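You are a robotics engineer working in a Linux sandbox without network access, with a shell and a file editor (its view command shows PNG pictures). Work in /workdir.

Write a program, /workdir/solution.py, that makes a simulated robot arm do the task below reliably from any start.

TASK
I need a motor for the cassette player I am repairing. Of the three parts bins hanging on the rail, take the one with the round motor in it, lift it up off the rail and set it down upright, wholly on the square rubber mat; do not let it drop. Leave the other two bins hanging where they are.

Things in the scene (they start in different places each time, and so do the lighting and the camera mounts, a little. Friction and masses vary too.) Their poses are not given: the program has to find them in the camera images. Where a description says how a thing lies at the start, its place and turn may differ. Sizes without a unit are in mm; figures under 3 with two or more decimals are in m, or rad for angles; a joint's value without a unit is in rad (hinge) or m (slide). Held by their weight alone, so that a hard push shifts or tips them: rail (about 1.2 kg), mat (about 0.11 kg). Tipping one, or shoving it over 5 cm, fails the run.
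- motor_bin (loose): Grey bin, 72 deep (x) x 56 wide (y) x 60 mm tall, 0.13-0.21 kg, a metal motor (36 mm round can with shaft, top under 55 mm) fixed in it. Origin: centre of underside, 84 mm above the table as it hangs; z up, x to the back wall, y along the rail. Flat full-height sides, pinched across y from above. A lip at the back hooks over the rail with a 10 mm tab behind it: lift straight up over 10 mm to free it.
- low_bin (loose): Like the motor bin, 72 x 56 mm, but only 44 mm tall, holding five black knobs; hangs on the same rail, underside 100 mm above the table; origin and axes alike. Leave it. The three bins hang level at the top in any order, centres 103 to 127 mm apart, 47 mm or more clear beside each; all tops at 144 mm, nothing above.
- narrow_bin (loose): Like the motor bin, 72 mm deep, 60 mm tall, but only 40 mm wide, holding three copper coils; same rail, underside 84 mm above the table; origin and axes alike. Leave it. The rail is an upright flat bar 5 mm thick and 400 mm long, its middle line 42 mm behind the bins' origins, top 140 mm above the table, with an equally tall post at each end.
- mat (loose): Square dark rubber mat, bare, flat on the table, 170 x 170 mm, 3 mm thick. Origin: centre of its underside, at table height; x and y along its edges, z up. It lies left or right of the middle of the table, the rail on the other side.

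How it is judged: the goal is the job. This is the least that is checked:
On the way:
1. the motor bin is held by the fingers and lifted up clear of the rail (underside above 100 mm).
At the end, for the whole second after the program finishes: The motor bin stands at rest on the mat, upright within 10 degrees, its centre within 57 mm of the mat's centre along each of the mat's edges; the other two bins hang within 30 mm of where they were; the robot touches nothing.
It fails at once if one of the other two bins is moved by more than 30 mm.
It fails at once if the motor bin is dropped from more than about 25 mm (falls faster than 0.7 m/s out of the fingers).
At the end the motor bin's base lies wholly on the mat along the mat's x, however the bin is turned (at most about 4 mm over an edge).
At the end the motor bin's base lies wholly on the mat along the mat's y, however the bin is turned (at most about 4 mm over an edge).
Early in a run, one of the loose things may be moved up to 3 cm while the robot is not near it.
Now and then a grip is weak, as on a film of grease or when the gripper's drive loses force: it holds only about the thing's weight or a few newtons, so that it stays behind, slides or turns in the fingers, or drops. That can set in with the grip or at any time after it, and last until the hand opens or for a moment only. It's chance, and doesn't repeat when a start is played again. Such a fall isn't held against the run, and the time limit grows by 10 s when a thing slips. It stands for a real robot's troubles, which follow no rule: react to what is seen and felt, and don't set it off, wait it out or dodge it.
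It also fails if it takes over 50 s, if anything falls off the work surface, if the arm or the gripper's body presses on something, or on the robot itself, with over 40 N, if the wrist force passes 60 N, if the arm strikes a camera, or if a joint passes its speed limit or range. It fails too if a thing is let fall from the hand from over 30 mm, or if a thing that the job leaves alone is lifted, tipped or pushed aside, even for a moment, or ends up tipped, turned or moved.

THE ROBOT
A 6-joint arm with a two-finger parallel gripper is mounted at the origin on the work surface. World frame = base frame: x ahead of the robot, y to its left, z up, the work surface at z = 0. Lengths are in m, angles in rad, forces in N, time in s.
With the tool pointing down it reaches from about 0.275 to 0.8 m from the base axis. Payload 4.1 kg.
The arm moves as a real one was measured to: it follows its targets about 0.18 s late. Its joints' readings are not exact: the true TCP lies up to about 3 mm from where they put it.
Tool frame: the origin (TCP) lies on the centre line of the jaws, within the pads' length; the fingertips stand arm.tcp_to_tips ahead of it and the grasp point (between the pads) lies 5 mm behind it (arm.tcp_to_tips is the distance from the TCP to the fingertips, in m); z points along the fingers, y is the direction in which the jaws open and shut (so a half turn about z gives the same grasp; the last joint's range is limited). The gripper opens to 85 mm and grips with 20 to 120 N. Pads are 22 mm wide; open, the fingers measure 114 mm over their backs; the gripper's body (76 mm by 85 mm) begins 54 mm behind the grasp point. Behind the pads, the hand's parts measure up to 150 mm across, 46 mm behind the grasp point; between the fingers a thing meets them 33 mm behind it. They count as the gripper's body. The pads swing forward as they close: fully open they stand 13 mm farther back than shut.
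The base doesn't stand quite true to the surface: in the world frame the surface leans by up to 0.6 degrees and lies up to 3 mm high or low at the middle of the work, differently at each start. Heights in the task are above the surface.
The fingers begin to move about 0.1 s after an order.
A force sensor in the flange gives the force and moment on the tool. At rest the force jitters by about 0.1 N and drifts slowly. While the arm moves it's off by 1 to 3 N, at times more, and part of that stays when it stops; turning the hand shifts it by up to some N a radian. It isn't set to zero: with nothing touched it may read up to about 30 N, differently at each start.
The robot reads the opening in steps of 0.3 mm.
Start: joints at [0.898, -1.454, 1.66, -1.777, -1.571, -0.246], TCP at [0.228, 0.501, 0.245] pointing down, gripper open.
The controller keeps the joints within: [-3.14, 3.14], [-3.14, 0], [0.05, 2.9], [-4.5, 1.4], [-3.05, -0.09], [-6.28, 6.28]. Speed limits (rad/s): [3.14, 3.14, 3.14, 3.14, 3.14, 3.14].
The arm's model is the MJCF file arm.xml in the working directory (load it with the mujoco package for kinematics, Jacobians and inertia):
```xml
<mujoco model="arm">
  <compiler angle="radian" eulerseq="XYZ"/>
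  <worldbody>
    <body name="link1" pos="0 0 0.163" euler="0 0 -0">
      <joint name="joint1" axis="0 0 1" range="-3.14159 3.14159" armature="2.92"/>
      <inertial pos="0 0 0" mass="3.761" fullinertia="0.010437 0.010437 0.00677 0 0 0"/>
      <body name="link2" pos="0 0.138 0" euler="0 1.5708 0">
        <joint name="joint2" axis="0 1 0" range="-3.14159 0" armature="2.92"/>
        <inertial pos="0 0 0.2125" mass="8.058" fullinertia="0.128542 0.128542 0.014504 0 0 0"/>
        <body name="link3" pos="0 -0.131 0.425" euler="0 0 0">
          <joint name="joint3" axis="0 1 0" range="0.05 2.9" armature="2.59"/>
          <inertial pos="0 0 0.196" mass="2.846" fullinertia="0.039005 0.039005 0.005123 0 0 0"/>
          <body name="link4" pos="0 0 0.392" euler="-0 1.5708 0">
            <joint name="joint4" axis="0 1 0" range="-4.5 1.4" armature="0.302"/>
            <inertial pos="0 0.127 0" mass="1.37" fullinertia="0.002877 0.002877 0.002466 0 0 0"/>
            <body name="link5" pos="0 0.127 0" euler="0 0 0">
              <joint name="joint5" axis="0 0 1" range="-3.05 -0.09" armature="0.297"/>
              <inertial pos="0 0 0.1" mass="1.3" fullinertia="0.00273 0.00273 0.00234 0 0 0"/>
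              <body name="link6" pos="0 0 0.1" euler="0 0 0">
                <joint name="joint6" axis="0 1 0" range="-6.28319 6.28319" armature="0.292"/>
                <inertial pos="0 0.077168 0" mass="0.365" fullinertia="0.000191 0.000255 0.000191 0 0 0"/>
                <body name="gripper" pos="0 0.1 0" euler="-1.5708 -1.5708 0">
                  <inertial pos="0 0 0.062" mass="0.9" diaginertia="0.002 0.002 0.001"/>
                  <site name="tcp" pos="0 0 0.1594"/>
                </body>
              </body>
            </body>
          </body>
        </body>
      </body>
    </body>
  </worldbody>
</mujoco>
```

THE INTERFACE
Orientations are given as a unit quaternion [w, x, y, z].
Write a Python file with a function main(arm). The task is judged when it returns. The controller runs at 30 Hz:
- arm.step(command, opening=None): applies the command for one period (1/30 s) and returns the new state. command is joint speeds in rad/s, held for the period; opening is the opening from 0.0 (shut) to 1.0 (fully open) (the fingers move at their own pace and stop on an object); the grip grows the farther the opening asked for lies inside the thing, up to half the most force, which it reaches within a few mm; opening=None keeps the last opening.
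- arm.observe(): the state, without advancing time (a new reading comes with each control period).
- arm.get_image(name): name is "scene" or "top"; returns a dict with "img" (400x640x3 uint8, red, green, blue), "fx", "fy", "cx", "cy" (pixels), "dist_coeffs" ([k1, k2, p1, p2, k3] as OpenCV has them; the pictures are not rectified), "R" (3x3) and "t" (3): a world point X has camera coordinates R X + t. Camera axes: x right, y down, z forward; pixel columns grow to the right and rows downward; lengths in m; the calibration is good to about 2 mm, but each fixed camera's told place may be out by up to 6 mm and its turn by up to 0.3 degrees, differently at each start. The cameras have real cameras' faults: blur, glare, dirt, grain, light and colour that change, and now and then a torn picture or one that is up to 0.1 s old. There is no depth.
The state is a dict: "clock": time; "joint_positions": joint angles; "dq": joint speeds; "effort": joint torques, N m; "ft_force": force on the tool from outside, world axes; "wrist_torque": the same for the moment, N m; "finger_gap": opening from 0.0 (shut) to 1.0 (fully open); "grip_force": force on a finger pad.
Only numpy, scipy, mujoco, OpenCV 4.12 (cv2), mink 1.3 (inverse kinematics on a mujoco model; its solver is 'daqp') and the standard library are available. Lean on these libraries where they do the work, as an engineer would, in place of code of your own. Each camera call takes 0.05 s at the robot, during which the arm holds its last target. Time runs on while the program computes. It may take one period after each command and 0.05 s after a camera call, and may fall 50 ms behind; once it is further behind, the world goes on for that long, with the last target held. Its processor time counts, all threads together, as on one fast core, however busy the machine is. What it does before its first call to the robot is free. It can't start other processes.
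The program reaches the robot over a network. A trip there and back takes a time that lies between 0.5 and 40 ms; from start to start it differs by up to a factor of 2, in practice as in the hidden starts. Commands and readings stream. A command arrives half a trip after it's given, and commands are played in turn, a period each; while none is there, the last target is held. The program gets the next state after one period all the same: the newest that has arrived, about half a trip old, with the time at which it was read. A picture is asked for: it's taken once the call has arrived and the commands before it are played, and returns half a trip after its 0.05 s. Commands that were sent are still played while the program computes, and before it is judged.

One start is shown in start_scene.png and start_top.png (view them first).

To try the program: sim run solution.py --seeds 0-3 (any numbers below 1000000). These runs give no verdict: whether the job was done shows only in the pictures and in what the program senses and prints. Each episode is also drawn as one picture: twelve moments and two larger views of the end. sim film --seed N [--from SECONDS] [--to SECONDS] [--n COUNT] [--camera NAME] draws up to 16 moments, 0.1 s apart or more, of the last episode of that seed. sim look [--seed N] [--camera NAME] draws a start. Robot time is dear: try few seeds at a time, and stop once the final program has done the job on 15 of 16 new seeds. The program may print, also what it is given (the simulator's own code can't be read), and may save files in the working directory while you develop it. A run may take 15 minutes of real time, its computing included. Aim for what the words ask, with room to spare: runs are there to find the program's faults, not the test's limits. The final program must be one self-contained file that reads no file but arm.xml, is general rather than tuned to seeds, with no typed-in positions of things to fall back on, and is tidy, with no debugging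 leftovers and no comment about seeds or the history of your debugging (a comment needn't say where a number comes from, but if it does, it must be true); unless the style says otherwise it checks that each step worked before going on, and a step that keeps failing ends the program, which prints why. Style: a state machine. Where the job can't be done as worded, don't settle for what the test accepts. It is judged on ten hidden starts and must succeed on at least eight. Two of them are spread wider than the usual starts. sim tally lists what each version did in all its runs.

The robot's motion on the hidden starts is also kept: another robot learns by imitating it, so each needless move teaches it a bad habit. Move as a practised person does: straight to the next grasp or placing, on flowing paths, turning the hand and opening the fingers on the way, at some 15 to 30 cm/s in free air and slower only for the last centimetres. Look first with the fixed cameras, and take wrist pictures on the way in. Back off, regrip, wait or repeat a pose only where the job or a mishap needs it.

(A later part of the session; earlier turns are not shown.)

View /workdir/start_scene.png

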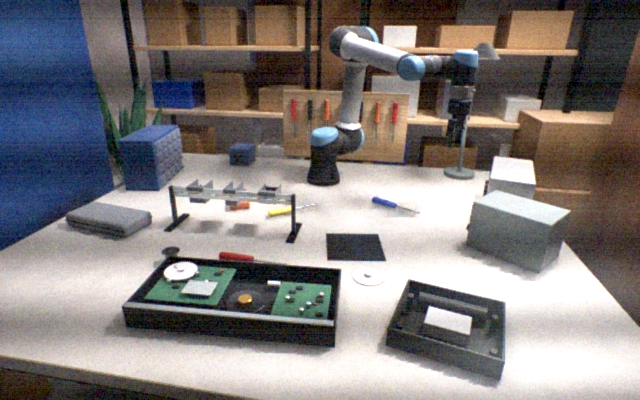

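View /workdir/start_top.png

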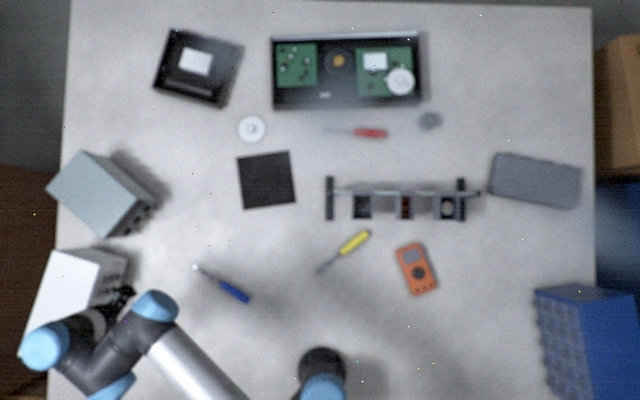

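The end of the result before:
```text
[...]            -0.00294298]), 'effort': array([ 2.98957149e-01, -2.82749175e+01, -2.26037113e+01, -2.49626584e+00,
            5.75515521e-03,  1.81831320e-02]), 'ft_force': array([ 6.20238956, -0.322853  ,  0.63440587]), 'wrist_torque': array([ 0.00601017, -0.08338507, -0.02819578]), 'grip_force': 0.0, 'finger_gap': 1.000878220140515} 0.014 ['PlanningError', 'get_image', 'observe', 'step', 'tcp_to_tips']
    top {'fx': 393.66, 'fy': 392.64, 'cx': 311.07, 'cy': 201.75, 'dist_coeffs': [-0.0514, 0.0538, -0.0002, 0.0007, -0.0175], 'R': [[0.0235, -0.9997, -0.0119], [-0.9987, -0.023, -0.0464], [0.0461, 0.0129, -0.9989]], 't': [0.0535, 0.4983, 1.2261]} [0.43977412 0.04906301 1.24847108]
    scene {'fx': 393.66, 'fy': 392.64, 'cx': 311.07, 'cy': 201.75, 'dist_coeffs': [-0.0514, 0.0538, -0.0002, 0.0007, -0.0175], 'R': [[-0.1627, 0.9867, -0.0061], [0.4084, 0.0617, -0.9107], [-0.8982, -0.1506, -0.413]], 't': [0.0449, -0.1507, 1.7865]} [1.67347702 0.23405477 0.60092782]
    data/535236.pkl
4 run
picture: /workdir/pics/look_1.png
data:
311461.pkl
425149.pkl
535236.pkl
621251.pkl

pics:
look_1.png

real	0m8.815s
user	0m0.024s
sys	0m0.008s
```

```bash
cd /workdir; sed -i '/print(arm.obs/d; /^    for n in (.top.,.scene.):$/,+1d' cap.py; cat cap.py; cd data; mv 425149.pkl s0.pkl; mv 621251.pkl s1.pkl; mv 311461.pkl s2.pkl; mv 535236.pkl s3.pkl; cd ..
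sim run cap.py --seeds 4-19 | grep -E 'seed|data/' | paste - - | awk '{gsub(":","",$2); print "mv",$NF,"data/s"$2".pkl"}' | sh; ls data
cat > v.py <<'E'
import pickle,numpy as np,cv2
def L(s): return pickle.load(open(f'data/s{s}.pkl','rb'))
def proj(d,X):
    return cv2.projectPoints(np.asarray(X,float).reshape(-1,3),cv2.Rodrigues(np.array(d['R']))[0],np.array(d['t']),np.array([[d['fx'],0,d['cx']],[0,d['fy'],d['cy']],[0,0,1]]),np.array(d['dist_coeffs']))[0].reshape(-1,2)
def grid(ims,n): return np.vstack([np.hstack(ims[i:i+n]) for i in range(0,len(ims),n)])
if __name__=='__main__':
  for n,(a,b,c,d) in (('top',(90,290,130,530)),('scene',(130,330,130,530))):
    cv2.imwrite(f'pics/{n}.png',grid([np.median([x['img'] for x in L(s)[n]],0)[a:b,c:d,::-1] for s in range(20)],4))
E
python v.py
```

View /workdir/pics/top.png

View /workdir/pics/scene.png

```text
import numpy as np, pickle, time
def main(arm):
    out={'top':[], 'scene':[], 's':arm.observe()}
    for i in range(5):
        for n in ('top','scene'):
            out[n].append(arm.get_image(n))
    f='data/%d.pkl'%(abs(out['top'][0]['t'][0])*1e7)
    pickle.dump(out,open(f,'wb')); print(f)
s0.pkl
s1.pkl
s10.pkl
s11.pkl
s12.pkl
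s13.pkl
s14.pkl
s15.pkl
s16.pkl
s17.pkl
s18.pkl
s19.pkl
s2.pkl
s3.pkl
s4.pkl
s5.pkl
s6.pkl
s7.pkl
s8.pkl
s9.pkl
[ WARN:0@0.844] global loadsave.cpp:1063 imwrite_ Unsupported depth image for selected encoder is fallbacked to CV_8U.
```

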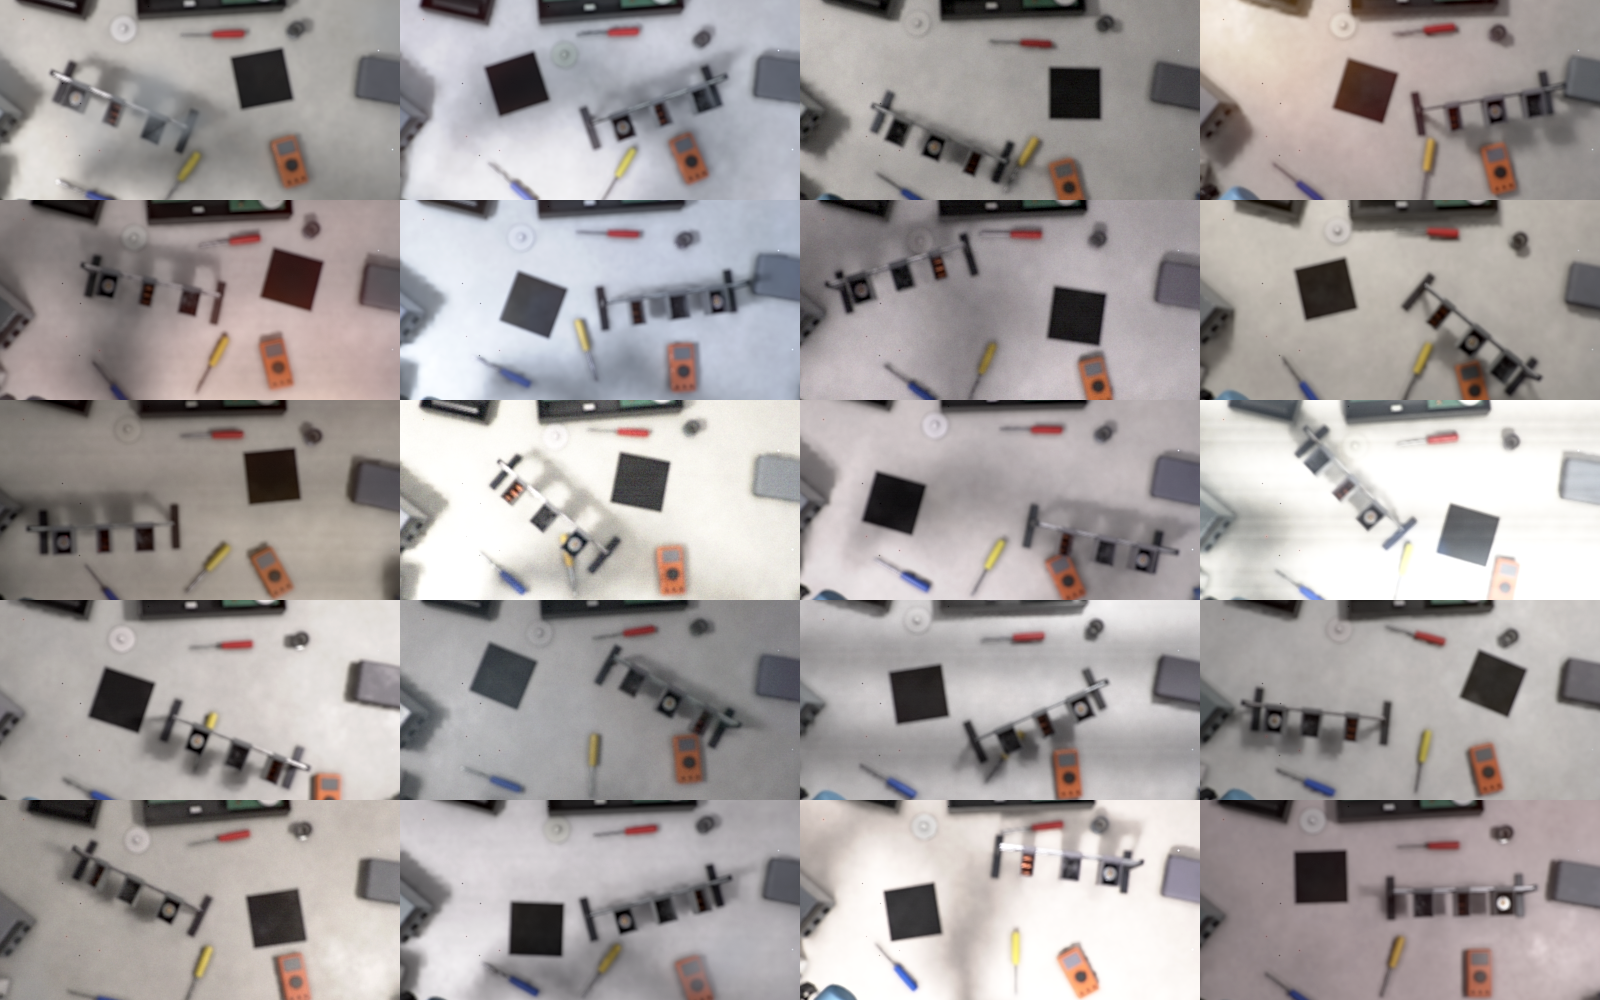

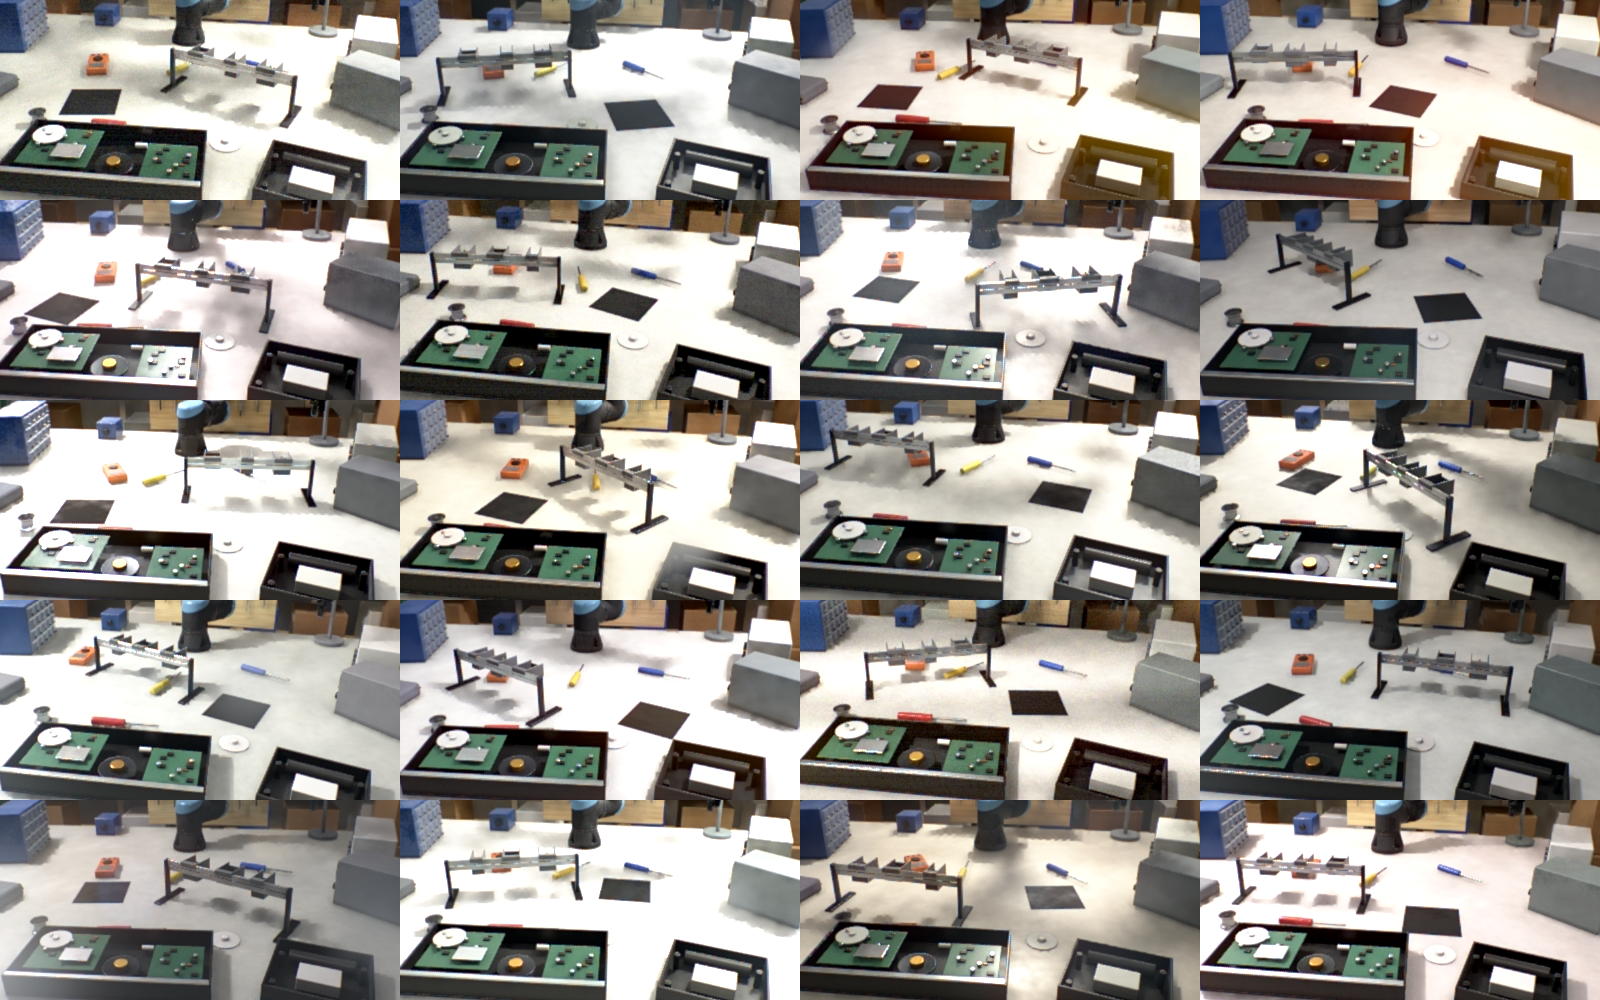

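```bash
cd /workdir; cat > v2.py <<'E'
from v import *
ct={0:(125,105),9:(155,110),11:(155,90),19:(260,95),14:(240,120),18:(265,60)}
cs={0:(235,80),9:(205,85),11:(210,95),19:(100,80),14:(130,65),18:(100,85)}
for n,c,w,h,k in (('top',ct,90,62,4),('scene',cs,80,52,5)):
  ims=[]
  for s,(x,y) in c.items():
    x+=130;y+=90 if n=='top' else 130
    im=np.mean([q['img'] for q in L(s)[n]],0).astype('uint8')[y-h:y+h,x-w:x+w,::-1]
    ims.append(cv2.resize(im,None,fx=k,fy=k,interpolation=cv2.INTER_CUBIC))
  cv2.imwrite(f'pics/{n}.png',grid(ims,2))
cv2.imwrite('pics/a.png',grid([q['img'][90:290,130:450,::-1] for s in (0,9,11,14,8) for q in L(s)['top']],5))
E
python v2.py
```

View /workdir/pics/top.png

View /workdir/pics/scene.png

View /workdir/pics/a.png

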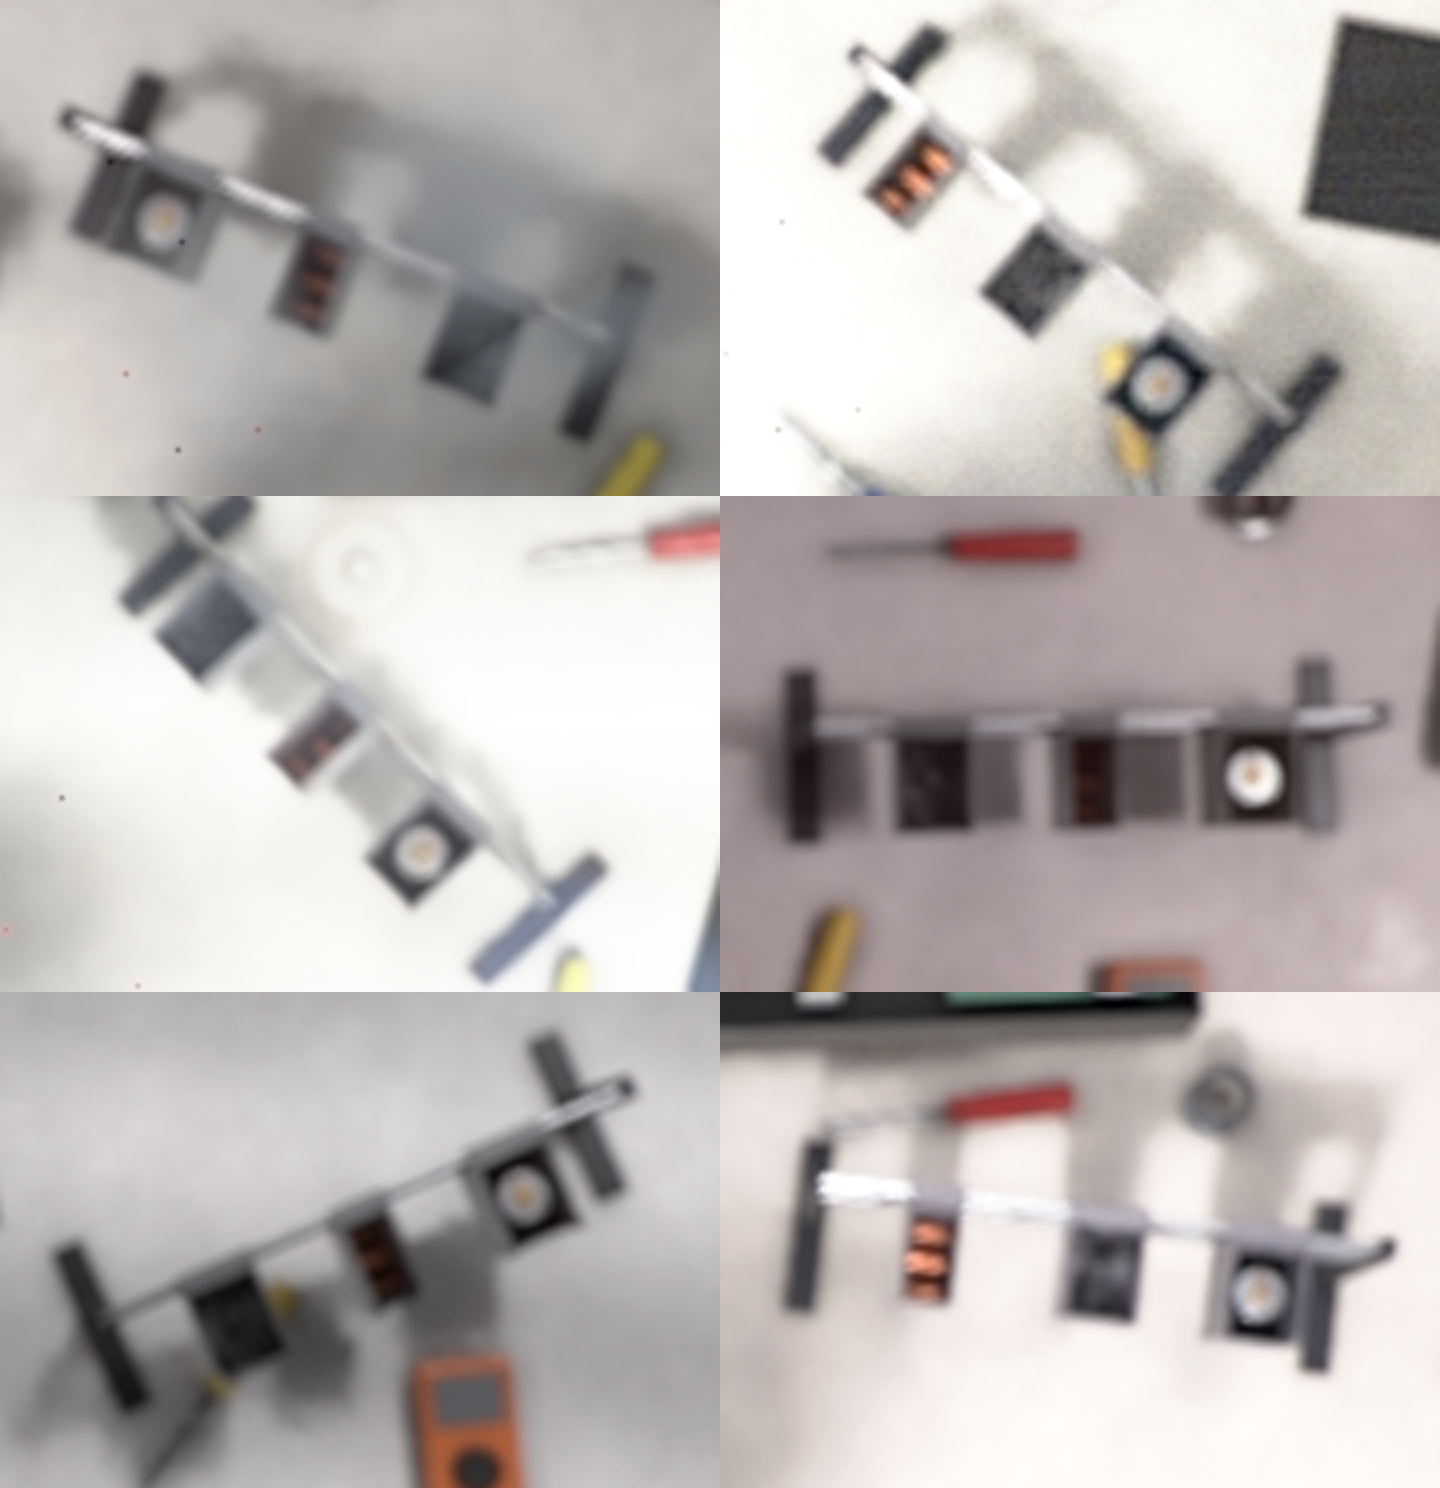

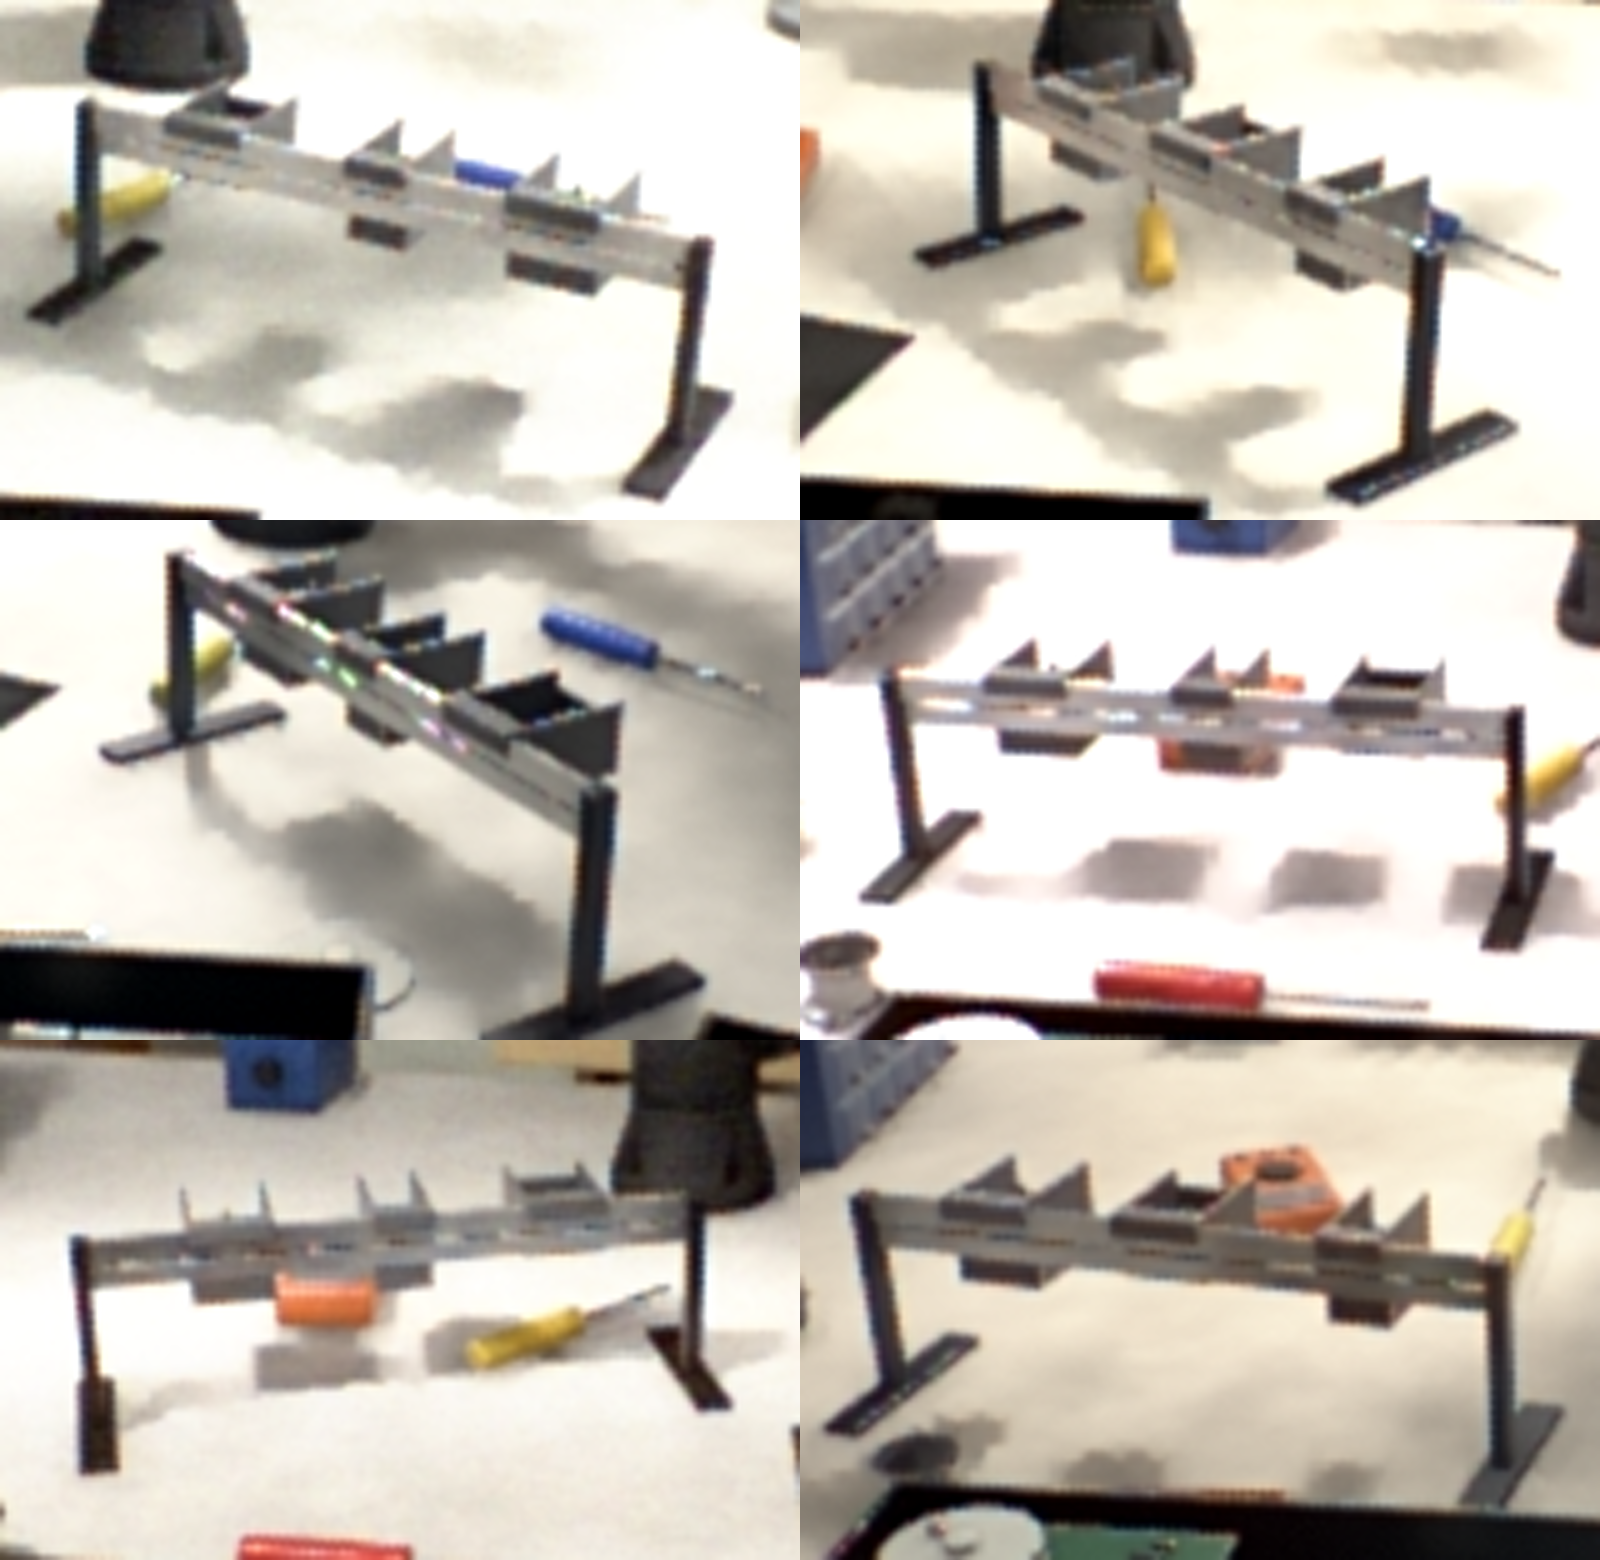

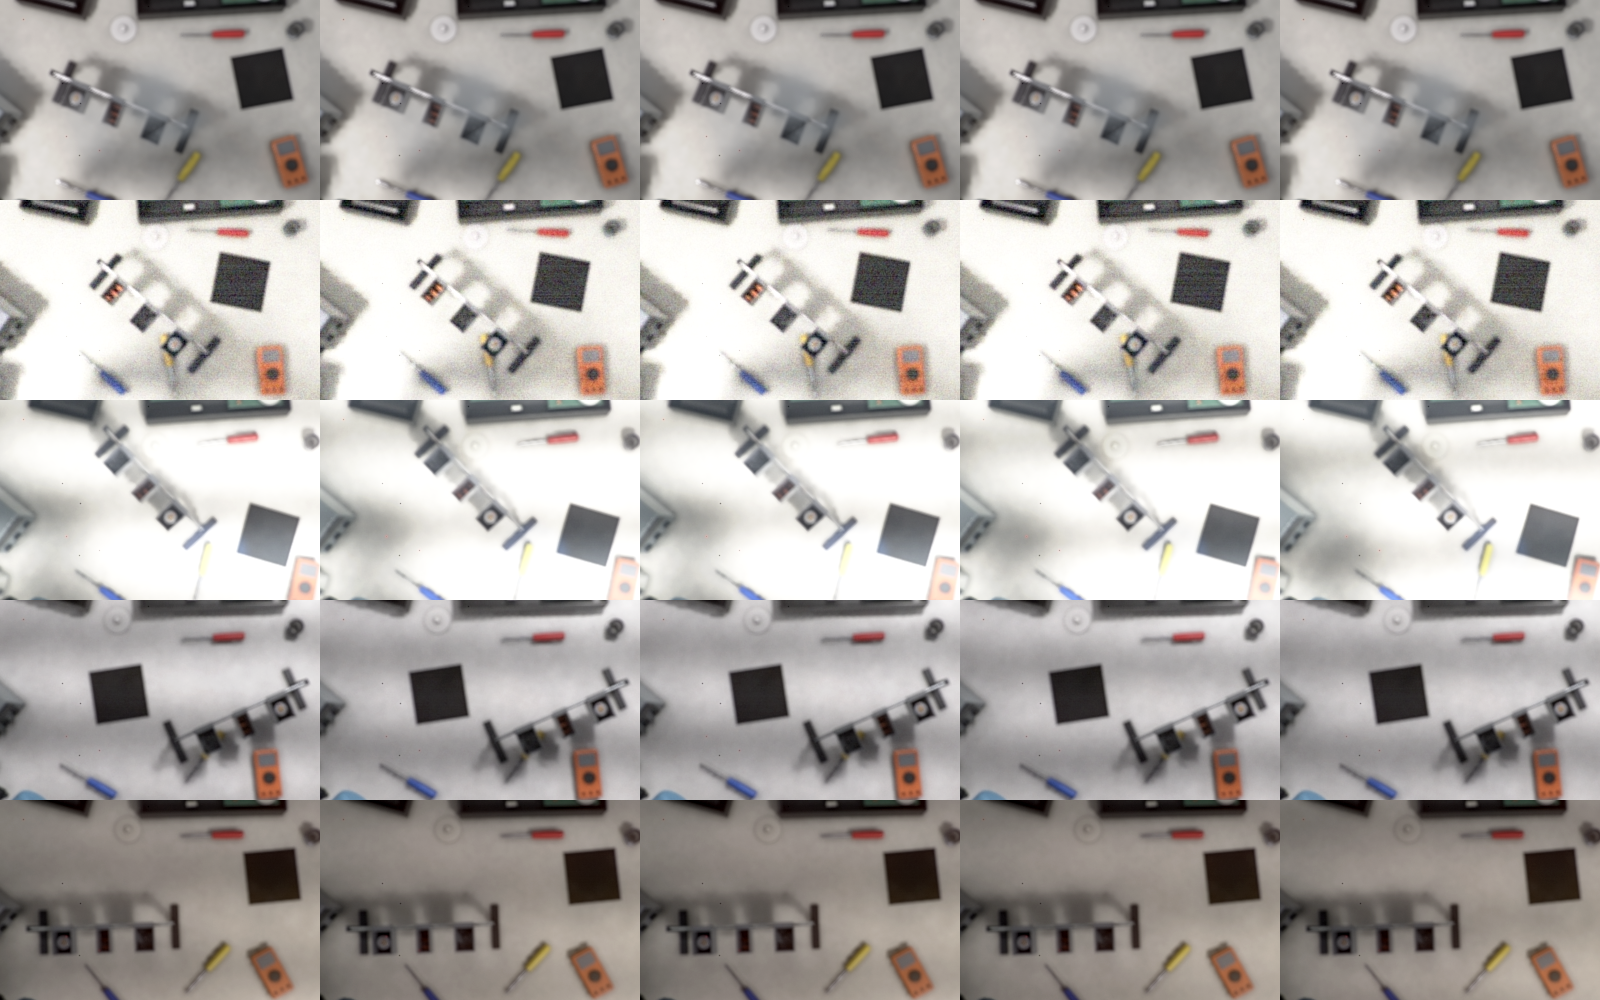

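```bash
cd /workdir; cat > per.py <<'E'
import cv2
import numpy as np
from scipy.optimize import minimize

POST_Y=0.208; FOOT_X=(-0.08,0.05); FOOT_W=0.022; FOOT_H=0.006
MAT_SIDE=0.17; MAT_H=0.003

def rot_z(yaw):
    c, s = np.cos(yaw), np.sin(yaw)
    return np.array([[c, -s, 0], [s, c, 0], [0, 0, 1]])

def placed(pose, points):
    """World coordinates of points given in the frame pose = (x, y, yaw) on the table."""
    return np.asarray(points) @ rot_z(pose[2]).T + [pose[0], pose[1], 0]

def lattice(xs, ys, zs):
    return np.stack(np.meshgrid(xs, ys, zs, indexing="ij"), -1).squeeze()

class View:
    def __init__(self, shots):
        shot = shots[0]
        self.R, self.t = np.array(shot["R"]), np.array(shot["t"])
        self.eye = -self.R.T @ self.t
        self.focal = np.array([shot["fx"], shot["fy"]])
        self.centre = np.array([shot["cx"], shot["cy"]])
        self.dist = shot["dist_coeffs"]
        greys = [cv2.cvtColor(s["img"], cv2.COLOR_RGB2GRAY) for s in shots]
        grey = np.sort(greys, axis=0)[len(greys) // 2].astype(np.float32)
        self.log = np.log(cv2.GaussianBlur(grey, (0, 0), 0.7) + 40)

    def project(self, points):
        cam = np.asarray(points) @ self.R.T + self.t
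        x, y = cam[..., 0] / cam[..., 2], cam[..., 1] / cam[..., 2]
        k1, k2, p1, p2, k3 = self.dist
        r2 = x * x + y * y
        radial = 1 + r2 * (k1 + r2 * (k2 + r2 * k3))
        u = x * radial + 2 * p1 * x * y + p2 * (r2 + 2 * x * x)
        v = y * radial + 2 * p2 * x * y + p1 * (r2 + 2 * y * y)
        return np.stack([u, v], -1) * self.focal + self.centre

    def at(self, points, image=None):
        uv = self.project(points)
        return map_coordinates(self.log if image is None else image, [uv[..., 1], uv[..., 0]], order=1, mode="nearest")
from scipy.ndimage import map_coordinates

def climb(score, start, steps):
    start, steps = np.asarray(start, float), np.asarray(steps)
    n = len(start)
    fit = minimize(lambda u: -score(start + u * steps), np.zeros(n), method="Nelder-Mead",
                   options=dict(initial_simplex=np.vstack([np.zeros(n), np.eye(n)]), xatol=0.05, fatol=1e-3))
    return start + fit.x * steps, -fit.fun

CELL=0.004
XS=np.arange(0.15,0.95,CELL); YS=np.arange(-0.65,0.65,CELL)
def shifted(a, d):
    M=np.float32([[1,0,-d[1]/CELL],[0,1,-d[0]/CELL]])
    return cv2.warpAffine(a,M,a.shape[::-1],flags=cv2.INTER_NEAREST,borderMode=cv2.BORDER_REPLICATE)

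def soft(c): return np.tanh(c/0.5)

def coarse_rail(top, scene):
    ground=cv2.blur(top.at(lattice(XS,YS,FOOT_H)),(3,3))
    ridge=soft(cv2.morphologyEx(scene.log,cv2.MORPH_BLACKHAT,np.ones((1,11))))
    posts=np.mean([scene.at(lattice(XS,YS,z),ridge) for z in (0.025,0.06,0.095,0.13)],0)
    best=(-9,None)
    for yaw in np.radians(np.arange(-90,90,2)):
        ex,ey=rot_z(yaw).T[:2]
        bar=soft(np.minimum(shifted(ground,ey*FOOT_W),shifted(ground,-ey*FOOT_W))-ground)
        end=posts+sum(shifted(bar,ex*x) for x in np.linspace(FOOT_X[0]+.012,FOOT_X[1]-.012,5))/5
        a,b=shifted(end,ey*POST_Y),shifted(end,-ey*POST_Y)
        sc=(a+b+np.minimum(a,b))/3
        i,j=np.unravel_index(sc.argmax(),sc.shape)
        if sc[i,j]>best[0]: best=(sc[i,j],np.array([XS[i],YS[j],yaw]))
    return best
E
cat > t1.py <<'E'
from v import *; from per import *; import time
ims=[];P={}
def foot(v,p,g):
    py,x0,x1,w=g[:4]
    xs=np.linspace(x0+.008,x1-.008,12); pts=[];n=[]
    for y in(-py,py):
        for s in(-1,1):
            pts+=[(x,y+s*w/2,.004) for x in xs]; n+=[(0,s,0)]*12
        for x,s in((x0,-1),(x1,1)):
            pts+=[(x,y+d,.004) for d in(-.005,0,.005)]; n+=[(s,0,0)]*3
    pts=np.array(pts);n=np.array(n)*.003
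    E=np.exp
    return np.mean(E(v.at(placed(p,pts+n)))-E(v.at(placed(p,pts-n))))/100
A=[];B=[]
for s in range(20):
    d=L(s);t=time.process_time();T,S=View(d['top'][:3]),View(d['scene'][:3])
    sc,p=coarse_rail(T,S);t=time.process_time()-t
    r,f=climb(lambda u:foot(T,u[:3],[u[3],-.015-u[4],-.015+u[4],u[5]]),[*p,.208,.065,.022],[.004,.004,.02,.003,.003,.003])
    print(s,round(sc,2),p.round(3),r.round(4),round(t,2));p=r[:3]
    a=np.exp(T.at(placed(p,lattice(np.arange(.07,-.11,-.001),np.arange(.26,-.26,-.001),.135))))-40
    b=np.exp(S.at(placed(p,lattice(0,np.arange(.26,-.26,-.001),np.arange(.18,-.02,-.001))))).T-40
    A.append(np.vstack([a,b,np.exp(T.at(placed(p,lattice(np.arange(.07,-.11,-.001),np.arange(.26,-.26,-.001),.005))))-40]))
    ims.append(np.vstack([a,b]))
cv2.imwrite('pics/a.png',grid(ims,4).astype('uint8'));cv2.imwrite('pics/b.png',cv2.resize(np.mean(A,0),None,fx=2,fy=2).astype('uint8'))
E
python t1.py
```

View /workdir/pics/a.png

View /workdir/pics/b.png

```text
0 1.19 [ 0.546  0.206 -0.419] [ 0.5523  0.2088 -0.388   0.2075  0.0703  0.0272] 0.17
1 0.92 [ 0.55  -0.17   0.384] [ 0.5406 -0.166   0.313   0.2057  0.0682  0.0254] 0.13
2 1.58 [ 0.446  0.158 -0.384] [ 0.4536  0.154  -0.3816  0.2067  0.0695  0.0283] 0.13
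3 1.3 [ 0.546 -0.25   0.175] [ 0.5477 -0.252   0.1887  0.2066  0.0689  0.0249] 0.13
4 1.52 [ 0.614  0.142 -0.244] [ 0.6116  0.1463 -0.2035  0.2056  0.0689  0.0251] 0.12
5 1.43 [ 0.562 -0.23   0.14 ] [ 0.557  -0.2276  0.1206  0.2047  0.0673  0.0238] 0.12
6 1.52 [0.654 0.282 0.314] [0.6554 0.2814 0.3043 0.2064 0.0679 0.0216] 0.12
7 1.6 [ 0.458 -0.21  -0.663] [ 0.4677 -0.2196 -0.6665  0.2053  0.0692  0.0254] 0.12
8 1.65 [0.478 0.258 0.14 ] [0.467  0.254  0.0696 0.206  0.0691 0.024 ] 0.12
9 1.65 [ 0.53   0.126 -0.733] [ 0.5368  0.1211 -0.7277  0.2054  0.0689  0.0245] 0.13
10 1.02 [ 0.426 -0.322 -0.175] [ 0.4292 -0.3236 -0.1828  0.2043  0.0698  0.0287] 0.13
11 1.6 [ 0.606  0.134 -0.803] [ 0.6067  0.1335 -0.8148  0.2048  0.0681  0.0246] 0.13
12 1.54 [ 0.434 -0.122 -0.384] [ 0.4303 -0.1215 -0.3663  0.2053  0.0691  0.0276] 0.13
13 1.62 [ 0.57  -0.214 -0.524] [ 0.5786 -0.2178 -0.5208  0.2057  0.0693  0.026 ] 0.13
14 1.48 [ 0.498 -0.122  0.489] [ 0.499  -0.1208  0.4374  0.2064  0.0685  0.0261] 0.13
15 1.62 [ 0.502  0.254 -0.14 ] [ 0.5045  0.2562 -0.0917  0.2063  0.0686  0.0248] 0.13
16 1.3 [ 0.61   0.182 -0.489] [ 0.6186  0.1767 -0.4748  0.2057  0.0693  0.0248] 0.13
17 1.31 [ 0.558 -0.15   0.314] [ 0.5483 -0.1467  0.2782  0.205   0.0673  0.0235] 0.12
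18 1.44 [ 0.67  -0.186 -0.14 ] [ 0.6679 -0.1869 -0.0994  0.2059  0.0681  0.0229] 0.13
19 0.97 [ 0.59  -0.198 -0.035] [ 0.5931 -0.194   0.0246  0.2051  0.0694  0.027 ] 0.14
```

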